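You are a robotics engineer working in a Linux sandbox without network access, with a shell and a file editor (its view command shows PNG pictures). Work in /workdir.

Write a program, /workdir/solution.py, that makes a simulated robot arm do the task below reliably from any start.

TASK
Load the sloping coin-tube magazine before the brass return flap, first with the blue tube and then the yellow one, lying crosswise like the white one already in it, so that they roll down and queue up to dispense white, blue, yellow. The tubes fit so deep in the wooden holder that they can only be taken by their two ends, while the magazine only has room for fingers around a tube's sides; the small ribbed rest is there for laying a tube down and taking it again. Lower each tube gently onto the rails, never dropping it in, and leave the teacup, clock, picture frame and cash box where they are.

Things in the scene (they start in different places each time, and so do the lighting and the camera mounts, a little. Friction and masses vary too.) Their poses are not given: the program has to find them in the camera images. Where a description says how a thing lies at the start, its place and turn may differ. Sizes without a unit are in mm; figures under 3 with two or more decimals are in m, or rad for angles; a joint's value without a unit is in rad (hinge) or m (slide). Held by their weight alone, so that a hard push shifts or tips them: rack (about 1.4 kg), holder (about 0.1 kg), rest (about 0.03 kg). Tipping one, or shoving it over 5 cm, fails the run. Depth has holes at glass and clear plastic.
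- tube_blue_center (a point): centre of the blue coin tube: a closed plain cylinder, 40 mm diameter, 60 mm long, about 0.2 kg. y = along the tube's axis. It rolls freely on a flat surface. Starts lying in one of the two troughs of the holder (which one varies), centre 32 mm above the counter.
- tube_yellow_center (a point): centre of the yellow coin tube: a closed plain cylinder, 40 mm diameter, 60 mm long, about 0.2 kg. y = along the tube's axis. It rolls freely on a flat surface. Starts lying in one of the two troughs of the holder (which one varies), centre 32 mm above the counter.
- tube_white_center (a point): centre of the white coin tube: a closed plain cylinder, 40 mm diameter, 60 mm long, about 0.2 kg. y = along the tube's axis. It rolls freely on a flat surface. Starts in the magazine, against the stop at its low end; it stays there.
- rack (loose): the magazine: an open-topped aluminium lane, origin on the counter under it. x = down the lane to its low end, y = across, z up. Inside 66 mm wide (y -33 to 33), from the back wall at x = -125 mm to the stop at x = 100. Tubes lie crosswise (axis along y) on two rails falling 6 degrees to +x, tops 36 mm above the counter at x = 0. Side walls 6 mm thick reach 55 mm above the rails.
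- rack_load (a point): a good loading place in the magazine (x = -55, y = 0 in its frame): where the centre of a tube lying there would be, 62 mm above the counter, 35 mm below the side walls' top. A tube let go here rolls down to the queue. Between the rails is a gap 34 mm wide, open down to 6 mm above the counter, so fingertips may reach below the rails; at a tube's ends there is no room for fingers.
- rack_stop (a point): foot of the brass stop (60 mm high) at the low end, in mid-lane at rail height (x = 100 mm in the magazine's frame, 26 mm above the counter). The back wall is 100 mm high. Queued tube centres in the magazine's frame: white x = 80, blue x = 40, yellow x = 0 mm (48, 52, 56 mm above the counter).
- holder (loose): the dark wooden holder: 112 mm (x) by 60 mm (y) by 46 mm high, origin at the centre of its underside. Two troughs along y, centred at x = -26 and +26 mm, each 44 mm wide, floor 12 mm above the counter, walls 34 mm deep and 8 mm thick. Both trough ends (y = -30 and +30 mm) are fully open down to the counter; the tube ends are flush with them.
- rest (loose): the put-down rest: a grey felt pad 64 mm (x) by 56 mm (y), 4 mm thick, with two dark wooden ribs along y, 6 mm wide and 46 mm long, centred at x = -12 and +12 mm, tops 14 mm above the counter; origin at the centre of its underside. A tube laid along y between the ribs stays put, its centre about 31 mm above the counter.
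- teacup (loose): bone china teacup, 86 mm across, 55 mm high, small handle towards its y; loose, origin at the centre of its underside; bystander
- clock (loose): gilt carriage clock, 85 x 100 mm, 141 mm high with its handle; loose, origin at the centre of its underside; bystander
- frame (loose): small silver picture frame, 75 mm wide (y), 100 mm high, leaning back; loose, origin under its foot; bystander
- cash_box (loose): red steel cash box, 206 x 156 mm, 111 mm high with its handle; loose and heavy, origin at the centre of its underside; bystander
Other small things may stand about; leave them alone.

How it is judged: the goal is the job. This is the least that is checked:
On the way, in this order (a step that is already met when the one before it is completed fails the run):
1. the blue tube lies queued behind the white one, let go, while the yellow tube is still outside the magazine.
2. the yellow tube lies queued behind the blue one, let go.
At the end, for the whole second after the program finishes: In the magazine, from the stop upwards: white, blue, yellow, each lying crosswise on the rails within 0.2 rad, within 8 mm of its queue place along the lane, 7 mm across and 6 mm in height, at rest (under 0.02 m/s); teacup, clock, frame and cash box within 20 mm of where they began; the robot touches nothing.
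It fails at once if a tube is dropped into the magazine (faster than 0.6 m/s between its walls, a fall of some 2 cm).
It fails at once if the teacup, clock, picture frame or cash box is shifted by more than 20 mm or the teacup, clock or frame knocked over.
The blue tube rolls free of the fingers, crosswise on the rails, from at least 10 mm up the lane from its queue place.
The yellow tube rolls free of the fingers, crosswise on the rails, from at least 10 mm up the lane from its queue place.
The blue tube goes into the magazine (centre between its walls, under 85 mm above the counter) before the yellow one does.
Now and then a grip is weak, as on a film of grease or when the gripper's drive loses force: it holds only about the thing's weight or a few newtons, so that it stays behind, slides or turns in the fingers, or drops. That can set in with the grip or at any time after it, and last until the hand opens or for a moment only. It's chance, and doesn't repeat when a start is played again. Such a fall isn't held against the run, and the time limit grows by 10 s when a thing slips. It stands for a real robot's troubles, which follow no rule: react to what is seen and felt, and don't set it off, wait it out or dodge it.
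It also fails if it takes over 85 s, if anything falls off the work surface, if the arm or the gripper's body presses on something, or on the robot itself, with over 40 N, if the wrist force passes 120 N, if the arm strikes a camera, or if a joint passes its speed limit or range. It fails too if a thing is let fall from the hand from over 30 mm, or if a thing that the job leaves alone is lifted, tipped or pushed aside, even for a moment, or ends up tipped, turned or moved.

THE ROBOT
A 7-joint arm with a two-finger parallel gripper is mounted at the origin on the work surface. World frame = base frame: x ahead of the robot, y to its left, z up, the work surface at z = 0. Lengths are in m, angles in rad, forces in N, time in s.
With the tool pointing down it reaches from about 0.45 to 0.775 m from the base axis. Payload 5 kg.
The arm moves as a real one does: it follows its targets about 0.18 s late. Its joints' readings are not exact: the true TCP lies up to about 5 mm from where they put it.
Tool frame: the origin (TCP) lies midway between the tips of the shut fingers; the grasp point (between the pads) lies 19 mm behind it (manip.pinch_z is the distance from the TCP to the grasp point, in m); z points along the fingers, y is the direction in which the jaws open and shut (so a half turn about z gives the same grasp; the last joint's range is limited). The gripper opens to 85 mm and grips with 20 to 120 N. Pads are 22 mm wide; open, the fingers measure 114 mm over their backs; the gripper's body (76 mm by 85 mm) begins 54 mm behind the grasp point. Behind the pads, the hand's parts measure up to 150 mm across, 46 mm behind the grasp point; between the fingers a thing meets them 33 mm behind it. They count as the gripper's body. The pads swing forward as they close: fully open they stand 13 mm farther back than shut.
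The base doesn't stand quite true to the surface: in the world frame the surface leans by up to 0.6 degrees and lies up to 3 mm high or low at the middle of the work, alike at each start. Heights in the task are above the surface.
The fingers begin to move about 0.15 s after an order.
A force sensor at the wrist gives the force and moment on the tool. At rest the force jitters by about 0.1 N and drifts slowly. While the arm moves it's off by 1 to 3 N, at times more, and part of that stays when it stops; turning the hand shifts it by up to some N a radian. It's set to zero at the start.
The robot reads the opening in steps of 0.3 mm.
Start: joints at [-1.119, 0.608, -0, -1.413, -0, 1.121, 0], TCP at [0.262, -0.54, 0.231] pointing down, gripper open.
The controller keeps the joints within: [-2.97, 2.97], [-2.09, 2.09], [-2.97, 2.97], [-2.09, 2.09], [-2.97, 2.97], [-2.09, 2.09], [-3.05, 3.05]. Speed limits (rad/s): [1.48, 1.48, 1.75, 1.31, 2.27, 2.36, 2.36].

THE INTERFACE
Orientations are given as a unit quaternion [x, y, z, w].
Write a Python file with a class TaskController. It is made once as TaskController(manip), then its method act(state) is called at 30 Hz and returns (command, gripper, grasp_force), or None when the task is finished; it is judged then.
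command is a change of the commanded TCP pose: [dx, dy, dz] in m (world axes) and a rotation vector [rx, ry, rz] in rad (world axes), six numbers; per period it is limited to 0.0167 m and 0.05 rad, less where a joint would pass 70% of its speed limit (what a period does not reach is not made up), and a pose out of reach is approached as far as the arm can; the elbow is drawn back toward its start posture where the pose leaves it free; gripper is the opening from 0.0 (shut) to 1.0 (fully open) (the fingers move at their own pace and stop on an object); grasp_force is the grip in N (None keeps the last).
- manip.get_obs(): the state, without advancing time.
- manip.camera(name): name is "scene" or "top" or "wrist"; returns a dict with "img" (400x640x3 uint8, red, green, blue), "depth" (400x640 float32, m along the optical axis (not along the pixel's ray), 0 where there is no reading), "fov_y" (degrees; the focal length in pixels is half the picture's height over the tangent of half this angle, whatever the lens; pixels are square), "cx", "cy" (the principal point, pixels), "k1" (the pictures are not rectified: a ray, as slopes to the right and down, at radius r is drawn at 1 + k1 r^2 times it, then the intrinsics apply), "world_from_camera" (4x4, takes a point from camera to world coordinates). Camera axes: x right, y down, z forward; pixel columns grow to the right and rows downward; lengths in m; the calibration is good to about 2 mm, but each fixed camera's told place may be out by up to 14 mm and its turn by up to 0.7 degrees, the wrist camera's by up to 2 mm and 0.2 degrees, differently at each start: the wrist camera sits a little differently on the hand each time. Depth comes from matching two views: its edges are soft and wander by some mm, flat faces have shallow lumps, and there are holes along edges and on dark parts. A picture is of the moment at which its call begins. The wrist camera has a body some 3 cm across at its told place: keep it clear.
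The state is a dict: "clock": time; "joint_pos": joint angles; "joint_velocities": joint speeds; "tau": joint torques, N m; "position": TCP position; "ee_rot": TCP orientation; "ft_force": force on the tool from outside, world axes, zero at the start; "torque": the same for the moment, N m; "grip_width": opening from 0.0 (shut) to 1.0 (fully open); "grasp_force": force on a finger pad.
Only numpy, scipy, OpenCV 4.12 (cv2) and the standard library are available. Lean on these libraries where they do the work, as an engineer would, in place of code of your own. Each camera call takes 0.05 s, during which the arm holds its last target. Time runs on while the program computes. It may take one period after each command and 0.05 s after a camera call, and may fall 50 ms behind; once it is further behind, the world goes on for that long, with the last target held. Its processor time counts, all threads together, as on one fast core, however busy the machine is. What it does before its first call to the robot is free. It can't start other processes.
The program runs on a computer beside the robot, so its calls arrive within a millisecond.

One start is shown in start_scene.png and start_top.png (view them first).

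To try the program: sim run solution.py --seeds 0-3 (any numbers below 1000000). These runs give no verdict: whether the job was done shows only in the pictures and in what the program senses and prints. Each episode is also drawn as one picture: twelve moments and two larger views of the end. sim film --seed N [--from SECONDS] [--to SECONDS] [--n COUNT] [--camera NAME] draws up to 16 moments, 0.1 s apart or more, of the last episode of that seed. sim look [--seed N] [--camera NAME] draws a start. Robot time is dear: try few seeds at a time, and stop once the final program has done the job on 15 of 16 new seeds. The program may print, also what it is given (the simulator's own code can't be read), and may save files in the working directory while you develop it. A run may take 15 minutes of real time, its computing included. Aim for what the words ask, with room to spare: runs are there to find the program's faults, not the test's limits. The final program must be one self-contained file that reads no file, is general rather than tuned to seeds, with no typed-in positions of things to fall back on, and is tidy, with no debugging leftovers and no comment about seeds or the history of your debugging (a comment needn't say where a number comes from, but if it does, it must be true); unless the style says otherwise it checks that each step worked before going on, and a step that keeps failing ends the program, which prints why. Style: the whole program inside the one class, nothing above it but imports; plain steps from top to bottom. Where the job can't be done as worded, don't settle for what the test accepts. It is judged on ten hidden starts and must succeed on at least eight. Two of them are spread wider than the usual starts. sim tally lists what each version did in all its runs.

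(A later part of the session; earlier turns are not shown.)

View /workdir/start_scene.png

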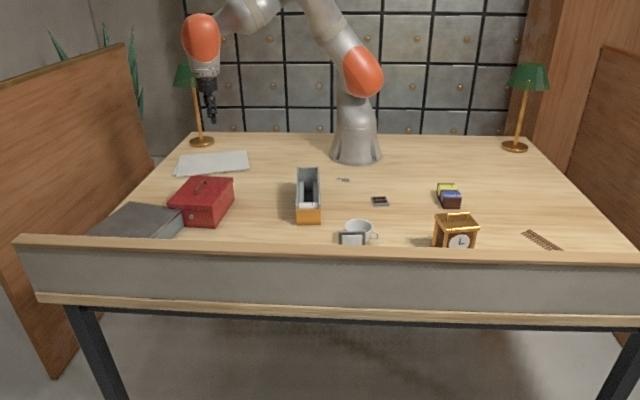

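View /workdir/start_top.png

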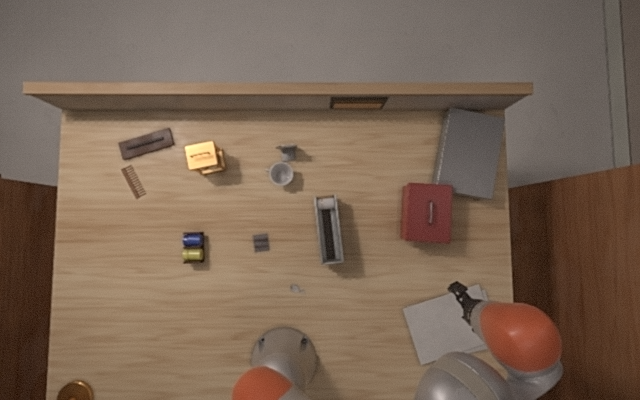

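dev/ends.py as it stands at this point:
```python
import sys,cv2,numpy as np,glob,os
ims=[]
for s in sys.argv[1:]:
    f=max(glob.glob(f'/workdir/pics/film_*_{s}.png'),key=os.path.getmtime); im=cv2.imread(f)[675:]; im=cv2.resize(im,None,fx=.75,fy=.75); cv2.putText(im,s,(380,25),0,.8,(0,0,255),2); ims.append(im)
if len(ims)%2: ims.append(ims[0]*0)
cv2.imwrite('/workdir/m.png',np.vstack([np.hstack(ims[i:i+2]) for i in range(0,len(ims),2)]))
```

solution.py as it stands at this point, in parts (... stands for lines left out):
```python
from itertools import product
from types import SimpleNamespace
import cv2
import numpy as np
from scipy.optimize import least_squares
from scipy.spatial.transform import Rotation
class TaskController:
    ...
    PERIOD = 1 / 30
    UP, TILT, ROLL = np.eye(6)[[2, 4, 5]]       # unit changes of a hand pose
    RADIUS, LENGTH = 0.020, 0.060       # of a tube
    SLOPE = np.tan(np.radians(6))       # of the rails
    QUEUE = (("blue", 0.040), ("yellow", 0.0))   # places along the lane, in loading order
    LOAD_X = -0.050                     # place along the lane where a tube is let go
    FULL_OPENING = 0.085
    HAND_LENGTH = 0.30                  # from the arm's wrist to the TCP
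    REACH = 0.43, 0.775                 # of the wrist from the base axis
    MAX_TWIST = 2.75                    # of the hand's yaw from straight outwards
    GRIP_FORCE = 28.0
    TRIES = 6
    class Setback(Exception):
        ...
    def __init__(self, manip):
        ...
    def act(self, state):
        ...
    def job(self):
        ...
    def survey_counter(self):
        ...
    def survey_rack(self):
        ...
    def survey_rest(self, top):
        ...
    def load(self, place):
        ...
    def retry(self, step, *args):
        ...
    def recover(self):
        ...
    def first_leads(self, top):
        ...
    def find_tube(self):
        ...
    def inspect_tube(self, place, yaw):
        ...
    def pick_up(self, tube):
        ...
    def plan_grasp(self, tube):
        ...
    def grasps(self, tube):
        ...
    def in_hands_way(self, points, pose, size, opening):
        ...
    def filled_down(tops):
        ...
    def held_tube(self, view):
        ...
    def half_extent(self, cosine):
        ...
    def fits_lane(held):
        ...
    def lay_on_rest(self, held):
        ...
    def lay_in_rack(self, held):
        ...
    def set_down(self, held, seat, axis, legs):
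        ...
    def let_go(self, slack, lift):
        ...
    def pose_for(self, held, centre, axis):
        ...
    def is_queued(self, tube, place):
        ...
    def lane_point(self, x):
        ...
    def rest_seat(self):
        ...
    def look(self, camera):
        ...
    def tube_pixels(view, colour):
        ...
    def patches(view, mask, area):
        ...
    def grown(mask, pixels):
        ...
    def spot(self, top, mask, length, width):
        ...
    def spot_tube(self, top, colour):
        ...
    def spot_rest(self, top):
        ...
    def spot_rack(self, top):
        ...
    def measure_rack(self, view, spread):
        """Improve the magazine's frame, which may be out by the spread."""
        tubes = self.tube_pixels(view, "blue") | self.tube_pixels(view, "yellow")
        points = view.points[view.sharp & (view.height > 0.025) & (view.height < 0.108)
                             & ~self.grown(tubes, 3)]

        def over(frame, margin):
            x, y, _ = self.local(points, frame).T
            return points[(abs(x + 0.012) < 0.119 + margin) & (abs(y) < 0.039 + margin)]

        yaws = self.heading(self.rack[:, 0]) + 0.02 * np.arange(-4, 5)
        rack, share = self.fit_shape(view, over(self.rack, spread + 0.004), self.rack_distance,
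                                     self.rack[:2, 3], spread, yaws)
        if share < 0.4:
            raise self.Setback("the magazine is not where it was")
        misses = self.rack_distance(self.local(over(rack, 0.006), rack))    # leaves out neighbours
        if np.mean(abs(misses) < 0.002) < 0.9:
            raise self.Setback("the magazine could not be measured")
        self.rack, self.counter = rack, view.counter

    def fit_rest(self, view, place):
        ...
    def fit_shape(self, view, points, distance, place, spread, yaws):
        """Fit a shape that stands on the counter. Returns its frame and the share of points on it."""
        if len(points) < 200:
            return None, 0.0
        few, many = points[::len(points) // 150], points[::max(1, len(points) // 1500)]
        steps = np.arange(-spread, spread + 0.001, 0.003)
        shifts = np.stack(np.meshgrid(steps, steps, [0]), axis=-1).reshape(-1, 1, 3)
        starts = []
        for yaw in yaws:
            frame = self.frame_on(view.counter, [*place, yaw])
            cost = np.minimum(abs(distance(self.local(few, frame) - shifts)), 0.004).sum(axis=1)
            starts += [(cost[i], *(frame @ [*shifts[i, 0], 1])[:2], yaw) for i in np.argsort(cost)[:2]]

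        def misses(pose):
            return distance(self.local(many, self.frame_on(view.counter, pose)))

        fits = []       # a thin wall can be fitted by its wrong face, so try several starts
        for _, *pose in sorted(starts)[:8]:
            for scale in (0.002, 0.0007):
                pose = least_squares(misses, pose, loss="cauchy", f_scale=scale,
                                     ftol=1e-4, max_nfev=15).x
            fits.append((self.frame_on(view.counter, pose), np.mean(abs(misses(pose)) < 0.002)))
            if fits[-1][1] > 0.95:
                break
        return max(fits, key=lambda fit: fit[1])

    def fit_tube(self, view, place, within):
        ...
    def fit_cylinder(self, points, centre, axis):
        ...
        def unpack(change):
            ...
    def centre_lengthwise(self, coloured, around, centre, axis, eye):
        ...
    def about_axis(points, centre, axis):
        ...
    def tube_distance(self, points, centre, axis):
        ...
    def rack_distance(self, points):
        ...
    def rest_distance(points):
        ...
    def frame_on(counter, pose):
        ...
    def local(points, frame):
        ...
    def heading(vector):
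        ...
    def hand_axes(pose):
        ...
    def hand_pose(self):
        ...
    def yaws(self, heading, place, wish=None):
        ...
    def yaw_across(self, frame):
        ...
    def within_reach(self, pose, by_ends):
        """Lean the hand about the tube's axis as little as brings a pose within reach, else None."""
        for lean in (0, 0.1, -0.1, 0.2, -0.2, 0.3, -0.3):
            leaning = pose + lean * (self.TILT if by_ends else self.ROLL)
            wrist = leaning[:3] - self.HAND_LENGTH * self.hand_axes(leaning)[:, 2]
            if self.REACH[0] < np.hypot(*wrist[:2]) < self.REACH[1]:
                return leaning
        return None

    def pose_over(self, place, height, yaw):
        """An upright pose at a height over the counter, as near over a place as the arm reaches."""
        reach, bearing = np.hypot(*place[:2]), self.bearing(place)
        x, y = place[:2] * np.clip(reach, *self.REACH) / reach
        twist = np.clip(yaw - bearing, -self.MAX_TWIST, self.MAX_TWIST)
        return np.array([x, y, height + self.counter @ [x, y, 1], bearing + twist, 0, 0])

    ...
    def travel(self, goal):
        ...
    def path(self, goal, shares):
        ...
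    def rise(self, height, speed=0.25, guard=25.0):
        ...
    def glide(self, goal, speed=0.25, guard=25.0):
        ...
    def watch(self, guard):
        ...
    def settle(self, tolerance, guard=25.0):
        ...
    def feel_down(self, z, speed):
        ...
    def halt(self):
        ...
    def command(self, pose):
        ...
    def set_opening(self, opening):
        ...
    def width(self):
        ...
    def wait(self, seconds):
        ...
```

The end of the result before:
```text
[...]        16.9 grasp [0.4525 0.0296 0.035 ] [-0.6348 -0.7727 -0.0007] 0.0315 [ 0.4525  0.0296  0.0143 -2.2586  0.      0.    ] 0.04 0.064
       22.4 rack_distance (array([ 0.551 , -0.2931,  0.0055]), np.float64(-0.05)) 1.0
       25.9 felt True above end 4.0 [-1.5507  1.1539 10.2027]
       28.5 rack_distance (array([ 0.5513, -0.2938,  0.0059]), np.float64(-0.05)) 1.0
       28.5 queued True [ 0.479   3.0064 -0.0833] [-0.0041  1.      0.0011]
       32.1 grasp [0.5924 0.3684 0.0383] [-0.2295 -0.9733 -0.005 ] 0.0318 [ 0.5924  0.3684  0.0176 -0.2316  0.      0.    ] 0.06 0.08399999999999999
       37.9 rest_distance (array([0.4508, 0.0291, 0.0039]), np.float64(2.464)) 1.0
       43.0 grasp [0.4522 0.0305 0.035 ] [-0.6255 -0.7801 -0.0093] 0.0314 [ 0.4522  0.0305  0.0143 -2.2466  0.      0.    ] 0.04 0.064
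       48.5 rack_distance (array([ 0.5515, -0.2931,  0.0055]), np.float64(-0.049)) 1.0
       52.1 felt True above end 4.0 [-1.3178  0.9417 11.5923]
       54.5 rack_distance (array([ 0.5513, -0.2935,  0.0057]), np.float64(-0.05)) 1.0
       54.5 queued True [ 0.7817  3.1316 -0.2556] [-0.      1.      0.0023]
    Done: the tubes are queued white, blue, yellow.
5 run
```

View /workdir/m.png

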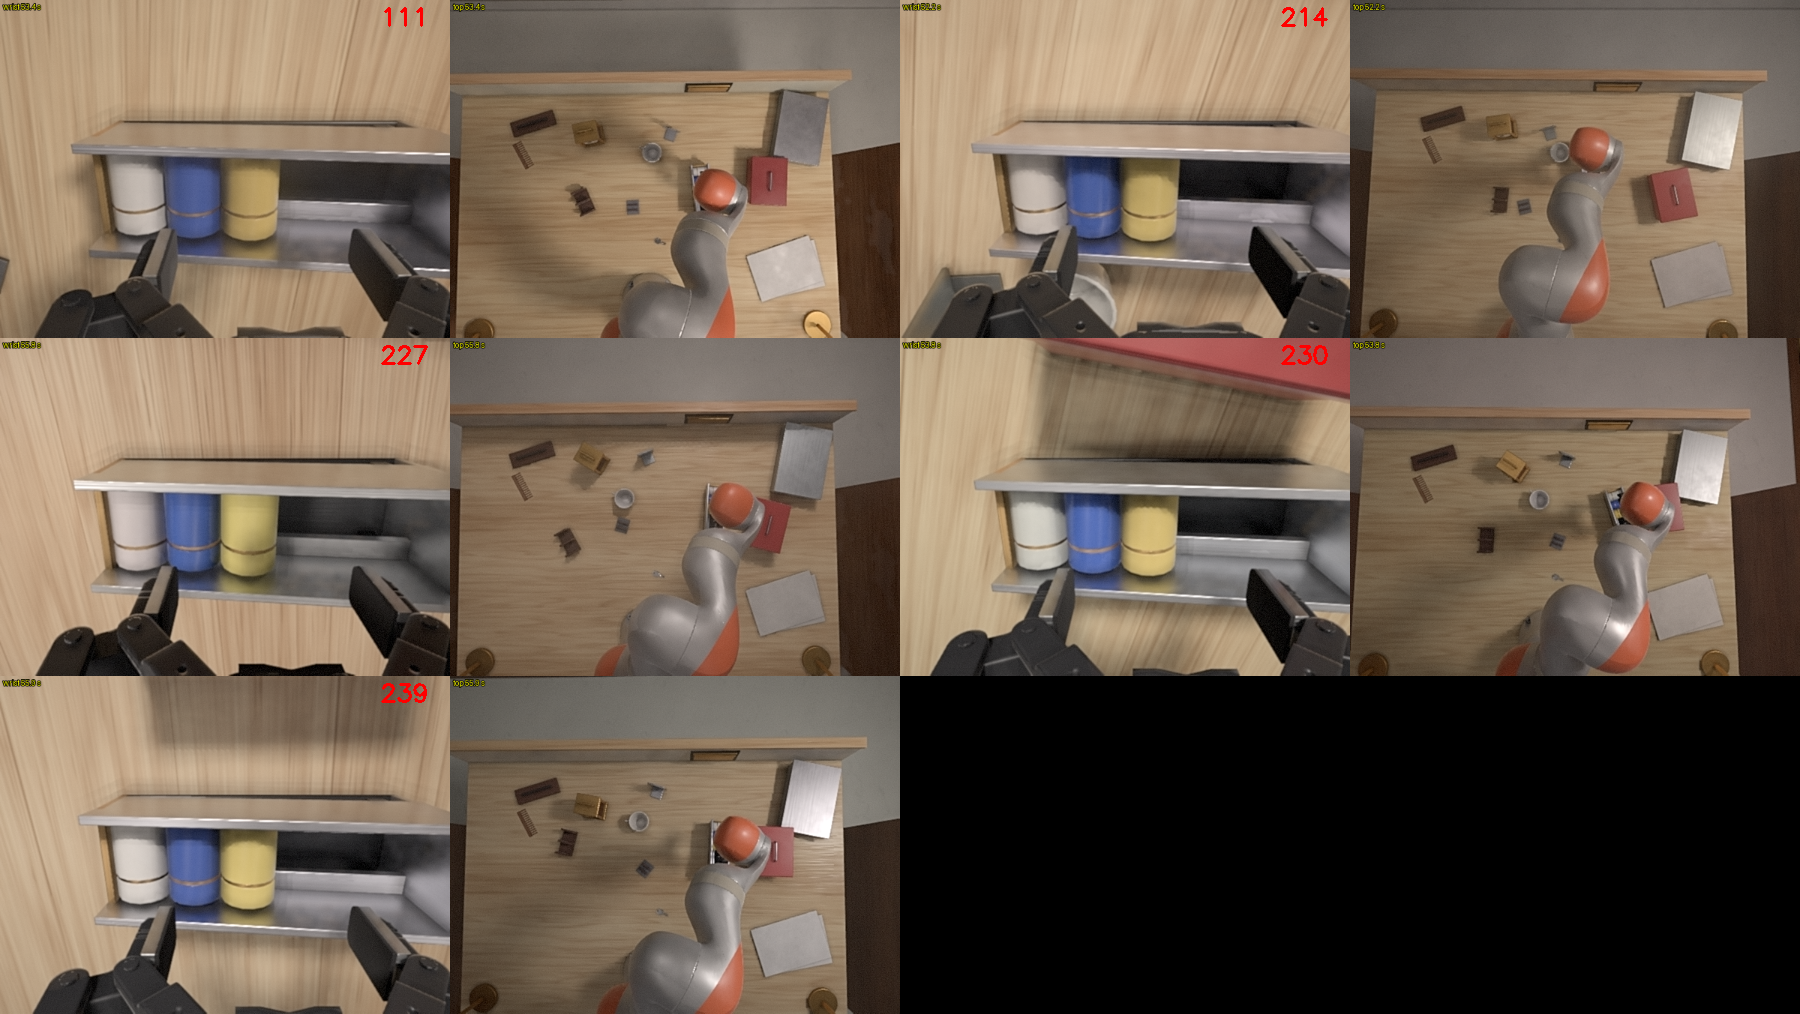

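```bash
cd /workdir; sed -n 1,150p solution.py; awk 'length>104' solution.py; grep -n -i 'seed\|debug\|pickle\|open(' solution.py; python3 - <<'E'
import ast,re
s=open('solution.py').read(); t=ast.parse(s); print([type(n).__name__ for n in t.body])
print('unused:',[f.name for f in t.body[-1].body if isinstance(f,ast.FunctionDef) and len(re.findall(r'\b'+f.name+r'\b',s))<2])
print([a for a in('view.eye','view.area','view.counter','self.REACH','self.ROLL') if a not in s])
E
md5sum solution.py; sim run solution.py --seeds 300-307 | grep -v 'drawn\|printed'; python3 dev/ends.py 300 301 302 303 304 305 306 307
```

View /workdir/m.png

```text
from itertools import product
from types import SimpleNamespace

import cv2
import numpy as np
from scipy.optimize import least_squares
from scipy.spatial.transform import Rotation


class TaskController:
    """Loads the blue and then the yellow coin tube into the magazine.

    The top camera gives rough places; shapes fitted to the wrist camera's depth give exact
    ones. The tube in the hand is measured with that same camera, so its mounting error cancels.

    Steps that take time are generators that yield one command per period. A hand pose is
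    [x, y, z, yaw, tilt, roll]: yaw is the heading of the tool's x axis, tilt a lean about its y
    axis and roll one about its x axis. A thing's frame is a 4x4 matrix. Units are m, rad, N, s.
    """

    PERIOD = 1 / 30
    UP, TILT, ROLL = np.eye(6)[[2, 4, 5]]       # unit changes of a hand pose
    RADIUS, LENGTH = 0.020, 0.060       # of a tube
    SLOPE = np.tan(np.radians(6))       # of the rails
    QUEUE = (("blue", 0.040), ("yellow", 0.0))   # places along the lane, in loading order
    LOAD_X = -0.050                     # place along the lane where a tube is let go
    FULL_OPENING = 0.085
    HAND_LENGTH = 0.30                  # from the arm's wrist to the TCP
    REACH = 0.43, 0.775                 # of the wrist from the base axis
    MAX_TWIST = 2.75                    # of the hand's yaw from straight outwards
    GRIP_FORCE = 28.0
    TRIES = 6

    class Setback(Exception):
        """A step did not work; the message says why."""

    def __init__(self, manip):
        self.manip = manip
        self.state = None
        self.target = None              # commanded hand pose
        self.opening = self.FULL_OPENING
        self.carrying = False
        self.hang = 0.0                 # how far the held tube reaches below the TCP
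        self.colour = None              # of the tube being loaded
        self.leads = []                 # places and yaws at which to look for it first
        self.rays = {}                  # per camera, the ray through each pixel
        self.top_error = np.zeros(3)    # what to add to the places the top camera gives
        self.counter = None             # a, b, c of its plane z = ax + by + c
        self.obstacles = None           # x, y and height of all that stands on the counter
        self.rack = self.rest = None    # frames of the magazine and the rest
        self.free_force = None          # wrist force when the present move began
        self.steps = self.job()

    def act(self, state):
        self.state = state
        command = next(self.steps, None)
        if command is None:
            return None
        return command, self.opening / self.FULL_OPENING, self.GRIP_FORCE

    # ------------------------------------------------------------------ the job

    def job(self):
        self.target = self.hand_pose()
        try:
            top = yield from self.retry(self.survey_counter)
            yield from self.retry(self.survey_rack)
            yield from self.retry(self.survey_rest, top)
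            for colour, place in self.QUEUE:
                self.colour = colour
                self.leads = self.first_leads(top)
                yield from self.retry(self.load, place)
            print("Done: the tubes are queued white, blue, yellow.")
        except self.Setback as why:
            print(f"Stopped: {why}.")

    def survey_counter(self):
        """Map the counter from above while the arm is still out of the way."""
        yield from self.wait(self.PERIOD)
        top = self.look("top")
        self.counter = top.counter
        standing = top.valid & (top.height > 0.012) & (top.height < 0.18)
        self.obstacles = np.c_[top.points[standing, :2], top.height[standing]]
        self.rack = self.spot_rack(top)
        if not self.spot_rest(top):
            raise self.Setback("the rest is not seen from above")
        return top

    def survey_rack(self):
        """Measure the magazine from close by, which also shows the top camera's error."""
        rough = self.rack
        hover = self.pose_over(self.lane_point(-0.02), 0.17, self.yaw_across(rough))
        yield from self.travel(hover)
        self.measure_rack(self.look("wrist"), 0.036)
        self.top_error = self.rack[:3, 3] - rough[:3, 3]
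        self.obstacles[:, :2] += self.top_error[:2]

    def survey_rest(self, top):
        """Visit what looks like the rest from above until its ribs are found."""
        for place, _ in self.spot_rest(top):
            yield from self.travel(self.pose_over(place, 0.10, self.bearing(place)))
            self.rest = self.fit_rest(self.look("wrist"), place)
            if self.rest is not None:
                return
        raise self.Setback("the rest was not found")

    def load(self, place):
        """Bring the tube from wherever it is to its place in the queue."""
        if self.carrying:
            held = self.held_tube(self.look("wrist"))
        else:
            tube = yield from self.find_tube()
            if self.is_queued(tube, place):
                return
            held = yield from self.pick_up(tube)

        if not self.fits_lane(held):
            yield from self.lay_on_rest(held)
            tube = yield from self.inspect_tube(self.rest_seat(), self.yaw_across(self.rest))
            held = yield from self.pick_up(tube)
            if not self.fits_lane(held):
                raise self.Setback(f"the {self.colour} tube is not held squarely by its sides")

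        yield from self.lay_in_rack(held)
        tube = yield from self.inspect_tube(self.lane_point(place), self.yaw_across(self.rack))
        if not self.is_queued(tube, place):
            raise self.Setback(f"the {self.colour} tube did not reach its place in the queue")

    def retry(self, step, *args):
        """Run a step, recovering and trying again after each setback."""
        for _ in range(self.TRIES):
            try:
                return (yield from step(*args))
            except self.Setback as why:
                reason = str(why)
                print(f"{self.state['clock']:.1f} s: {reason}.")
                yield from self.recover()
        raise self.Setback(f"{self.TRIES} tries failed; in the last, {reason}")

    def recover(self):
        """Stop and draw back upwards; open the hand only if it is empty."""
        carrying, self.carrying = self.carrying, False
        yield from self.halt()
        yield from self.wait(0.2)
        if carrying and self.width() > self.RADIUS:
            yield from self.rise(0.02, guard=np.inf)
            self.carrying = True
        else:
            yield from self.rise(max(0.0, 0.12 - self.target[2]), guard=np.inf)
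            self.opening = self.FULL_OPENING
['ImportFrom', 'ImportFrom', 'Import', 'Import', 'ImportFrom', 'ImportFrom', 'ClassDef']
unused: ['__init__', 'act']
[]
2090a360b2bb6a8aae7dfb55eb814999  solution.py
seed 300: ran (62.48 s, 0.17 s of it while the program computed)
  peaks (forces smoothed over 0.04 s; joint_speed as a share of its limit): {'wrist_N': 15.2, 'joint_speed': 0.6}
    36.8 s: the grip on the yellow tube was weak.
    Done: the tubes are queued white, blue, yellow.
seed 301: ran (53.28 s, 0.12 s of it while the program computed)
  peaks (forces smoothed over 0.04 s; joint_speed as a share of its limit): {'wrist_N': 11.45, 'joint_speed': 0.61}
    Done: the tubes are queued white, blue, yellow.
seed 302: ran (62.21 s, 0.21 s of it while the program computed)
  peaks (forces smoothed over 0.04 s; joint_speed as a share of its limit): {'wrist_N': 11.08, 'joint_speed': 0.5}
    21.4 s: the grip on the blue tube was weak.
    Done: the tubes are queued white, blue, yellow.
seed 303: ran (53.29 s, 0.14 s of it while the program computed)
  peaks (forces smoothed over 0.04 s; joint_speed as a share of its limit): {'wrist_N': 10.56, 'joint_speed': 0.56}
    Done: the tubes are queued white, blue, yellow.
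seed 304: ran (51.68 s, 0.2 s of it while the program computed)
  peaks (forces smoothed over 0.04 s; joint_speed as a share of its limit): {'wrist_N': 10.61, 'joint_speed': 0.52}
    Done: the tubes are queued white, blue, yellow.
seed 305: ran (57.94 s, 0.11 s of it while the program computed)
  peaks (forces smoothed over 0.04 s; joint_speed as a share of its limit): {'wrist_N': 9.97, 'joint_speed': 0.52}
    19.6 s: the grip on the blue tube was weak.
    Done: the tubes are queued white, blue, yellow.
seed 306: ran (53.59 s, 0.11 s of it while the program computed)
  peaks (forces smoothed over 0.04 s; joint_speed as a share of its limit): {'wrist_N': 10.13, 'joint_speed': 0.5}
    Done: the tubes are queued white, blue, yellow.
seed 307: ran (58.53 s, 0.17 s of it while the program computed)
  peaks (forces smoothed over 0.04 s; joint_speed as a share of its limit): {'wrist_N': 22.22, 'joint_speed': 0.5}
    34.2 s: the grip on the yellow tube was weak.
    Done: the tubes are queued white, blue, yellow.
8 run
```

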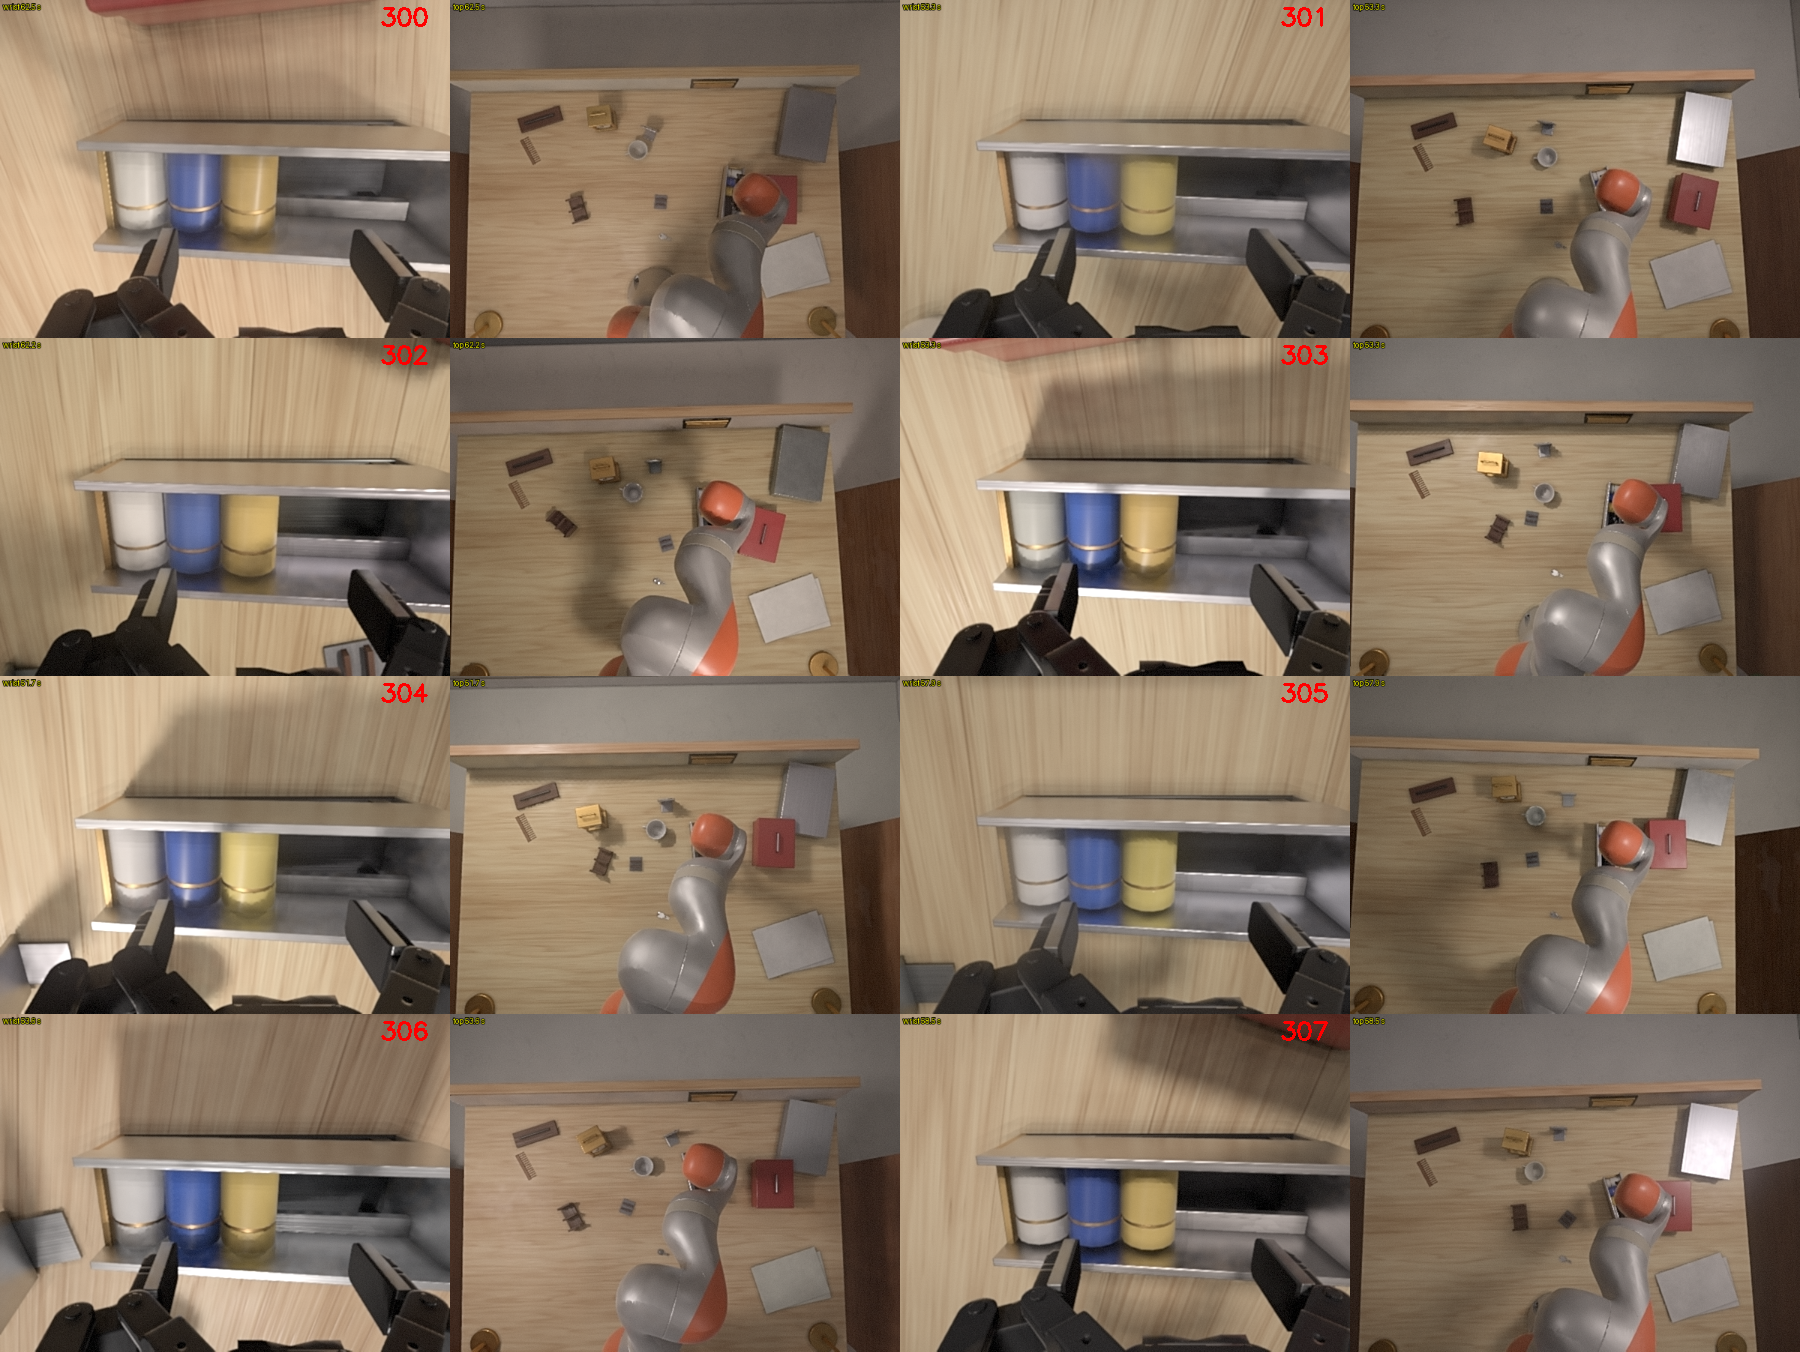

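```bash
cd /workdir; sim run solution.py --seeds 308-315 | grep -v 'drawn\|printed'; python3 dev/ends.py 308 309 310 311 312 313 314 315; md5sum solution.py; sim tally | tail -25
```

View /workdir/m.png

```text
seed 308: ran (50.95 s, 0.1 s of it while the program computed)
  peaks (forces smoothed over 0.04 s; joint_speed as a share of its limit): {'wrist_N': 9.91, 'joint_speed': 0.52}
    Done: the tubes are queued white, blue, yellow.
seed 309: ran (52.95 s, 0.13 s of it while the program computed)
  peaks (forces smoothed over 0.04 s; joint_speed as a share of its limit): {'wrist_N': 8.31, 'joint_speed': 0.54}
    Done: the tubes are queued white, blue, yellow.
seed 310: ran (51.97 s, 0.08 s of it while the program computed)
  peaks (forces smoothed over 0.04 s; joint_speed as a share of its limit): {'wrist_N': 11.03, 'joint_speed': 0.63}
    Done: the tubes are queued white, blue, yellow.
seed 311: ran (50.33 s, 0.08 s of it while the program computed)
  peaks (forces smoothed over 0.04 s; joint_speed as a share of its limit): {'wrist_N': 10.25, 'joint_speed': 0.54}
    Done: the tubes are queued white, blue, yellow.
seed 312: ran (54.65 s, 0.1 s of it while the program computed)
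  peaks (forces smoothed over 0.04 s; joint_speed as a share of its limit): {'wrist_N': 10.08, 'joint_speed': 0.56}
    Done: the tubes are queued white, blue, yellow.
seed 313: ran (53.41 s, 0.12 s of it while the program computed)
  peaks (forces smoothed over 0.04 s; joint_speed as a share of its limit): {'wrist_N': 9.25, 'joint_speed': 0.55}
    Done: the tubes are queued white, blue, yellow.
seed 314: ran (53.49 s, 0.11 s of it while the program computed)
  peaks (forces smoothed over 0.04 s; joint_speed as a share of its limit): {'wrist_N': 10.13, 'joint_speed': 0.6}
    Done: the tubes are queued white, blue, yellow.
seed 315: ran (50.52 s, 0.13 s of it while the program computed)
  peaks (forces smoothed over 0.04 s; joint_speed as a share of its limit): {'wrist_N': 9.72, 'joint_speed': 0.51}
    Done: the tubes are queued white, blue, yellow.
8 run
2090a360b2bb6a8aae7dfb55eb814999  solution.py
versions 1-5: 14 runs
version 6, dev/logged.py: 1 runs, on seeds 1; peak wrist force 54 N, highest fall 96 mm, largest shift of a thing to be left alone 56 mm
version 7, dev/logged.py: 1 runs, on seeds 5; peak wrist force 10 N, highest fall 54 mm, largest shift of a thing to be left alone 11 mm
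version 8, dev/logged.py: 1 runs, on seeds 3; peak wrist force 8 N, highest fall 53 mm, largest shift of a thing to be left alone 2 mm
version 9, dev/logged.py: 1 runs, on seeds 0; peak wrist force 78 N, highest fall 19 mm, largest shift of a thing to be left alone 11 mm
version 10, dev/logged.py: 1 runs, on seeds 3; peak wrist force 7 N, highest fall 26 mm, largest shift of a thing to be left alone 0 mm
version 11, dev/logged.py: 1 runs, on seeds 3; peak wrist force 11 N, highest fall 25 mm, largest shift of a thing to be left alone 2 mm
version 12, solution.py: 16 runs, on seeds 100-115; peak wrist force 18 N, highest fall 0 mm, largest shift of a thing to be left alone 7 mm
version 13, dev/logged.py: 2 runs, on seeds 100,103; peak wrist force 7 N, highest fall 0 mm, largest shift of a thing to be left alone 0 mm
version 14, dev/logged.py: 2 runs, on seeds 111,114; peak wrist force 11 N, highest fall 0 mm, largest shift of a thing to be left alone 0 mm
version 15, dev/dump.py: 40 runs, on seeds 200-239; peak wrist force 0 N, highest fall 0 mm, largest shift of a thing to be left alone 0 mm
version 16, dev/logged.py: 5 runs, on seeds 111,214,227,230,239; peak wrist force 13 N, highest fall 0 mm, largest shift of a thing to be left alone 4 mm
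version 17, solution.py as it stands: 16 runs, on seeds 300-315; peak wrist force 22 N, highest fall 0 mm, largest shift of a thing to be left alone 6 mm
```

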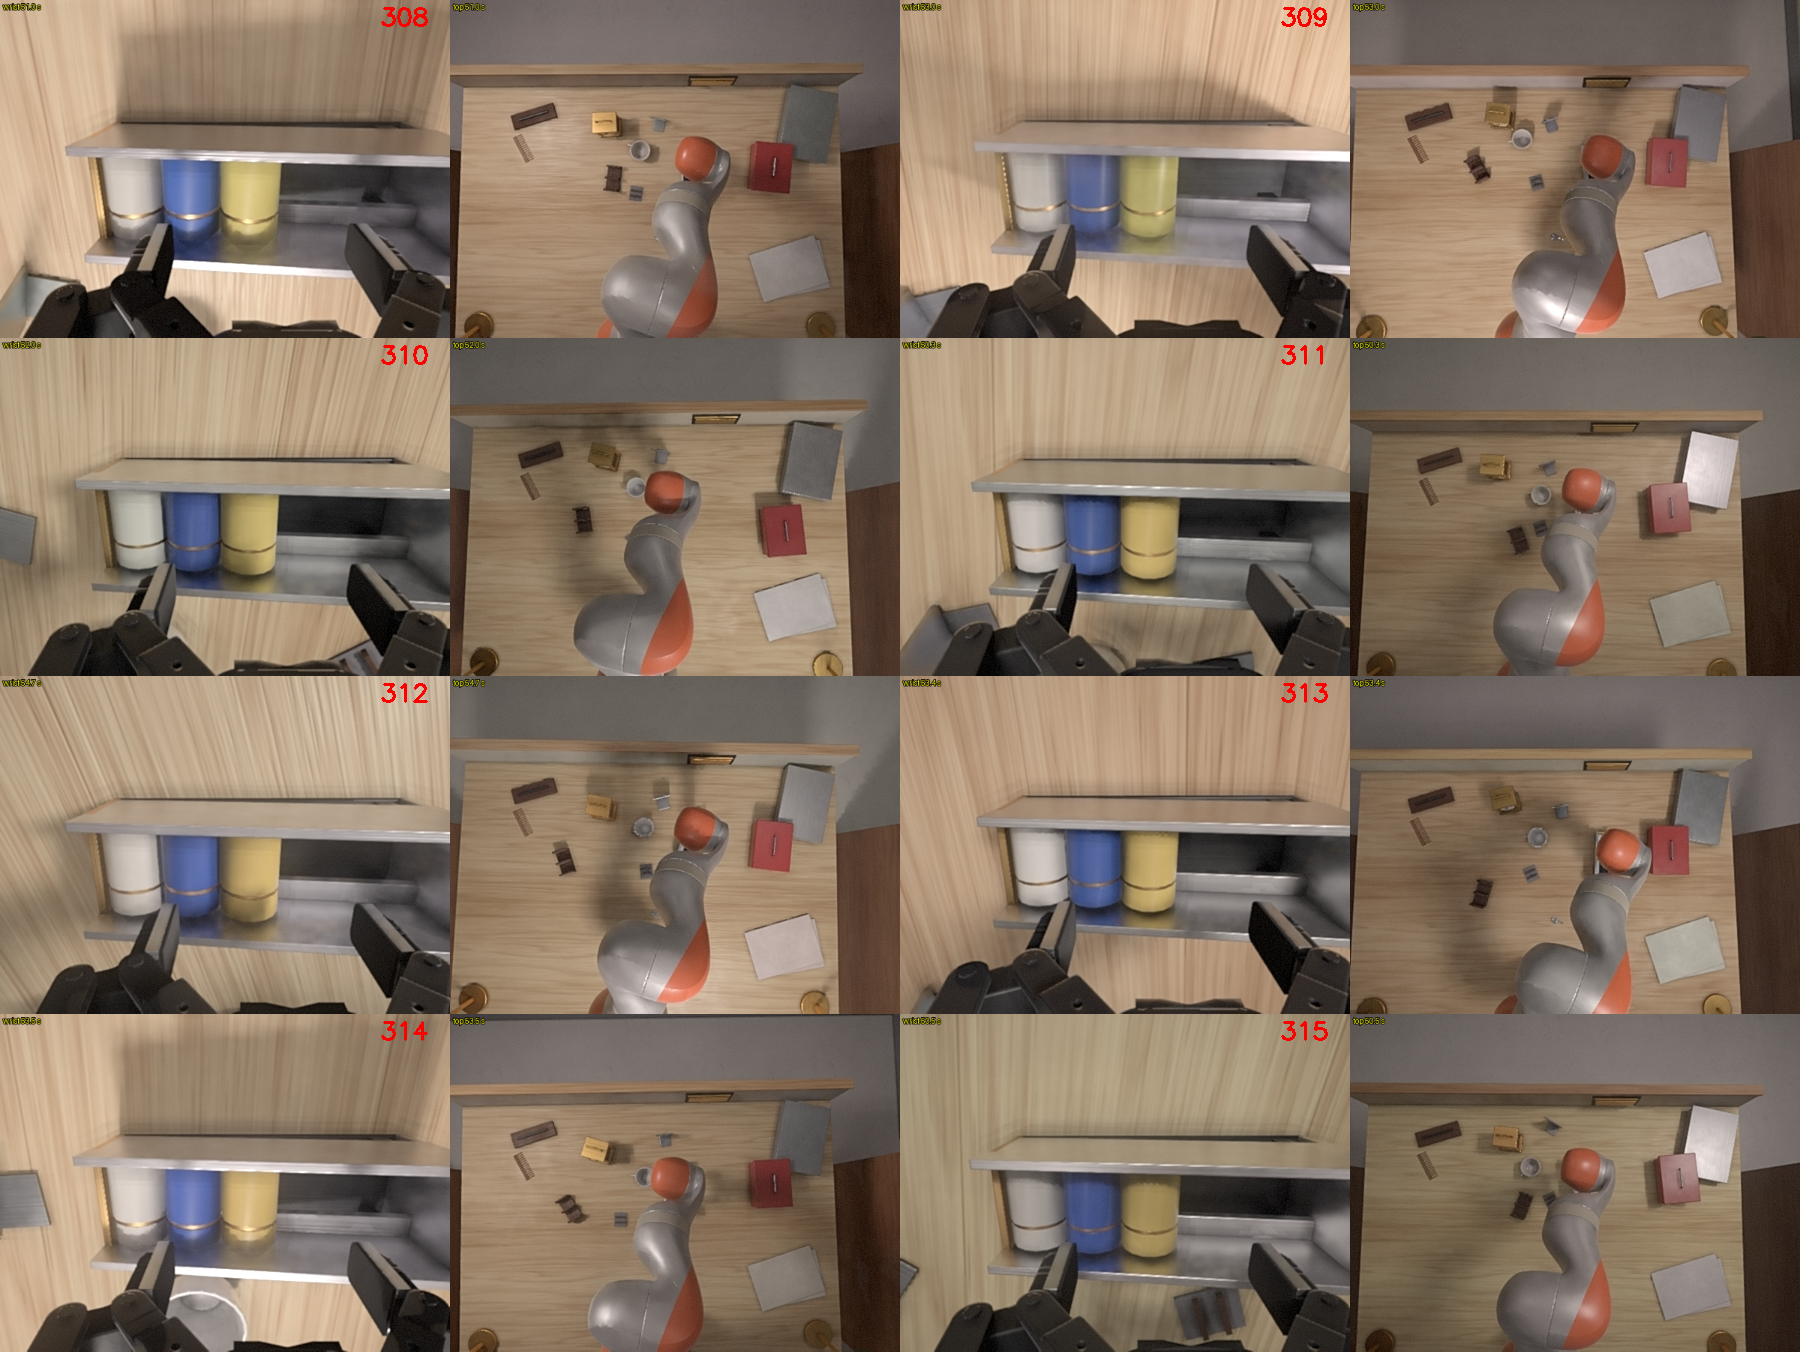

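```bash
cd /workdir; rm -f dev/parts.txt; for s in $(seq 300 315); do echo $s $(sim film --seed $s --n 2 --camera top | awk '{print $2}') >> dev/parts.txt; done; python3 - <<'E'
import cv2,numpy as np
out=[]
for l in open('dev/parts.txt'):
    s,f=l.split(); im=cv2.imread(f)
    if not out: print(im.shape)
    w=im.shape[1]//2 if im.shape[1]/im.shape[0]<3 else im.shape[1]//4
    a,b=[cv2.cvtColor(im[:,i*w:(i+1)*w],cv2.COLOR_BGR2GRAY) for i in (0,1)]
    h=a.shape[0]; d=np.dstack([a,a,b])[int(.2*h):int(.7*h),int(.12*w):int(.85*w)]
    d=cv2.resize(d,(480,250),interpolation=cv2.INTER_CUBIC); cv2.putText(d,s,(3,18),0,.6,(0,255,0),2); out.append(d)
cv2.imwrite('m.png',np.vstack([np.hstack(out[i:i+4]) for i in range(0,16,4)]))
E
```

View /workdir/m.png

```text
(450, 1200, 3)
```

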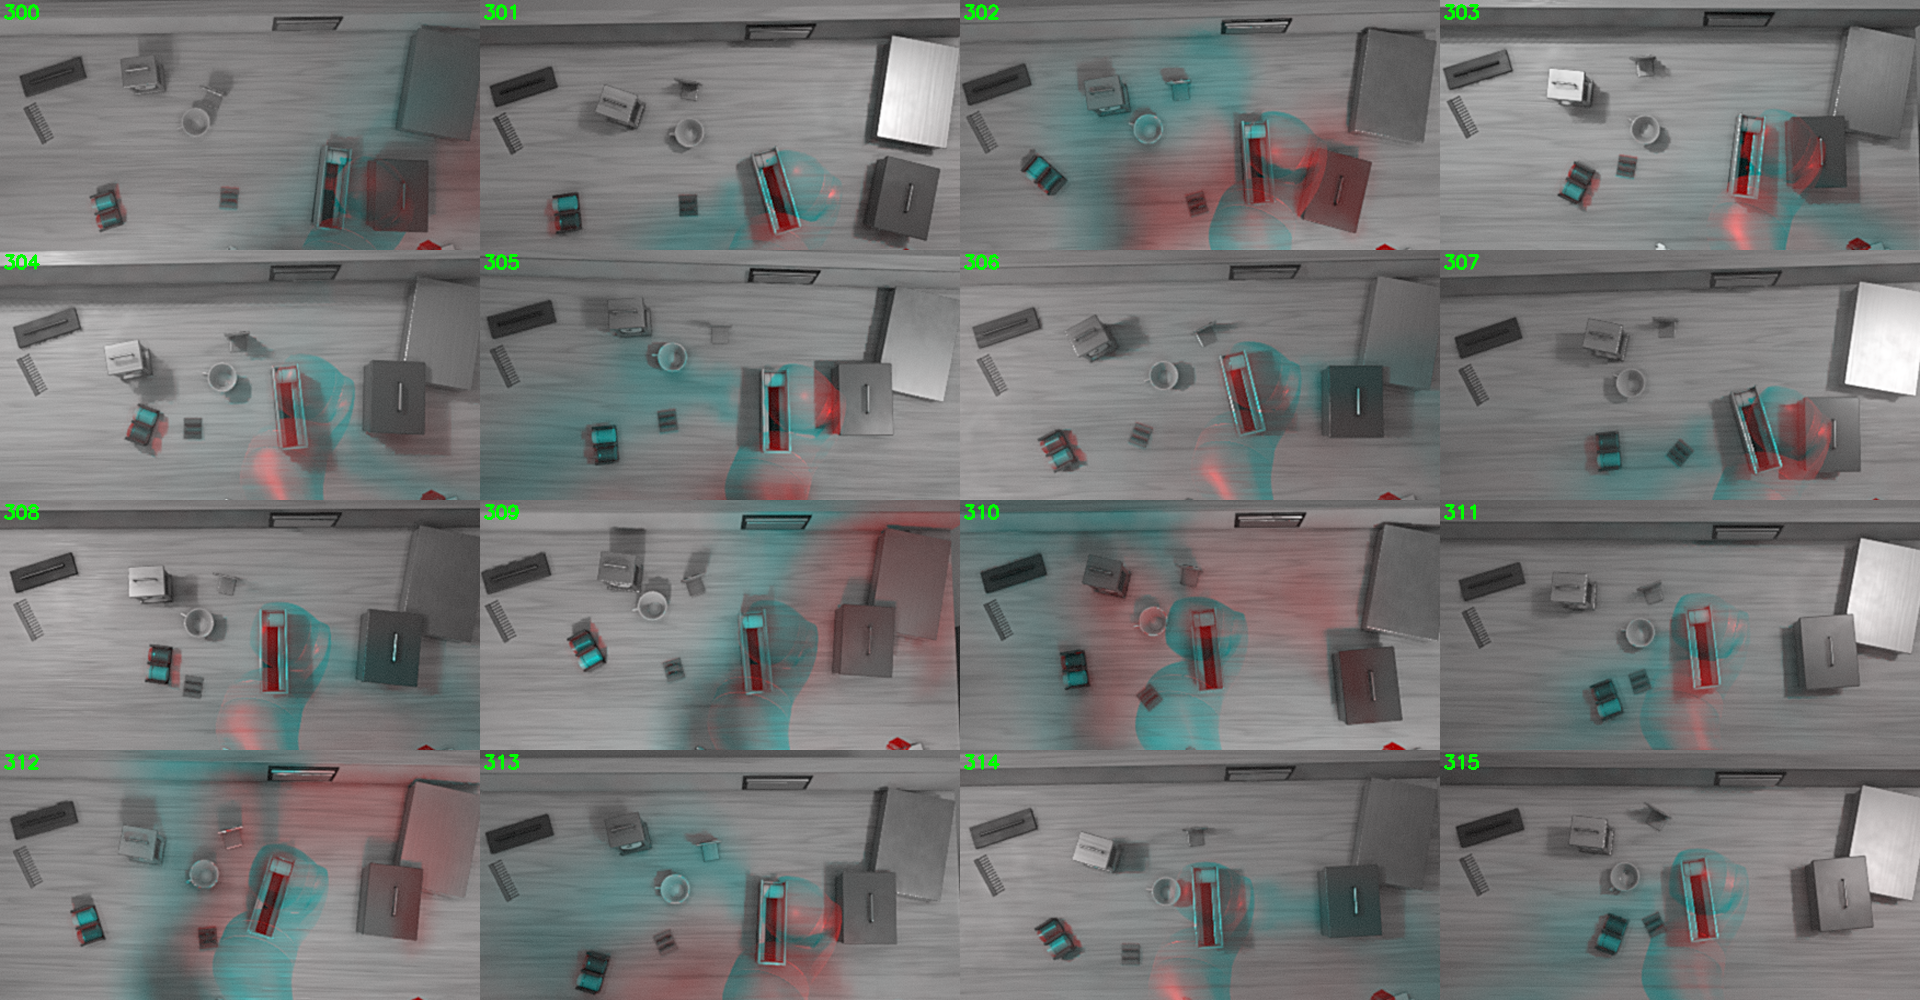

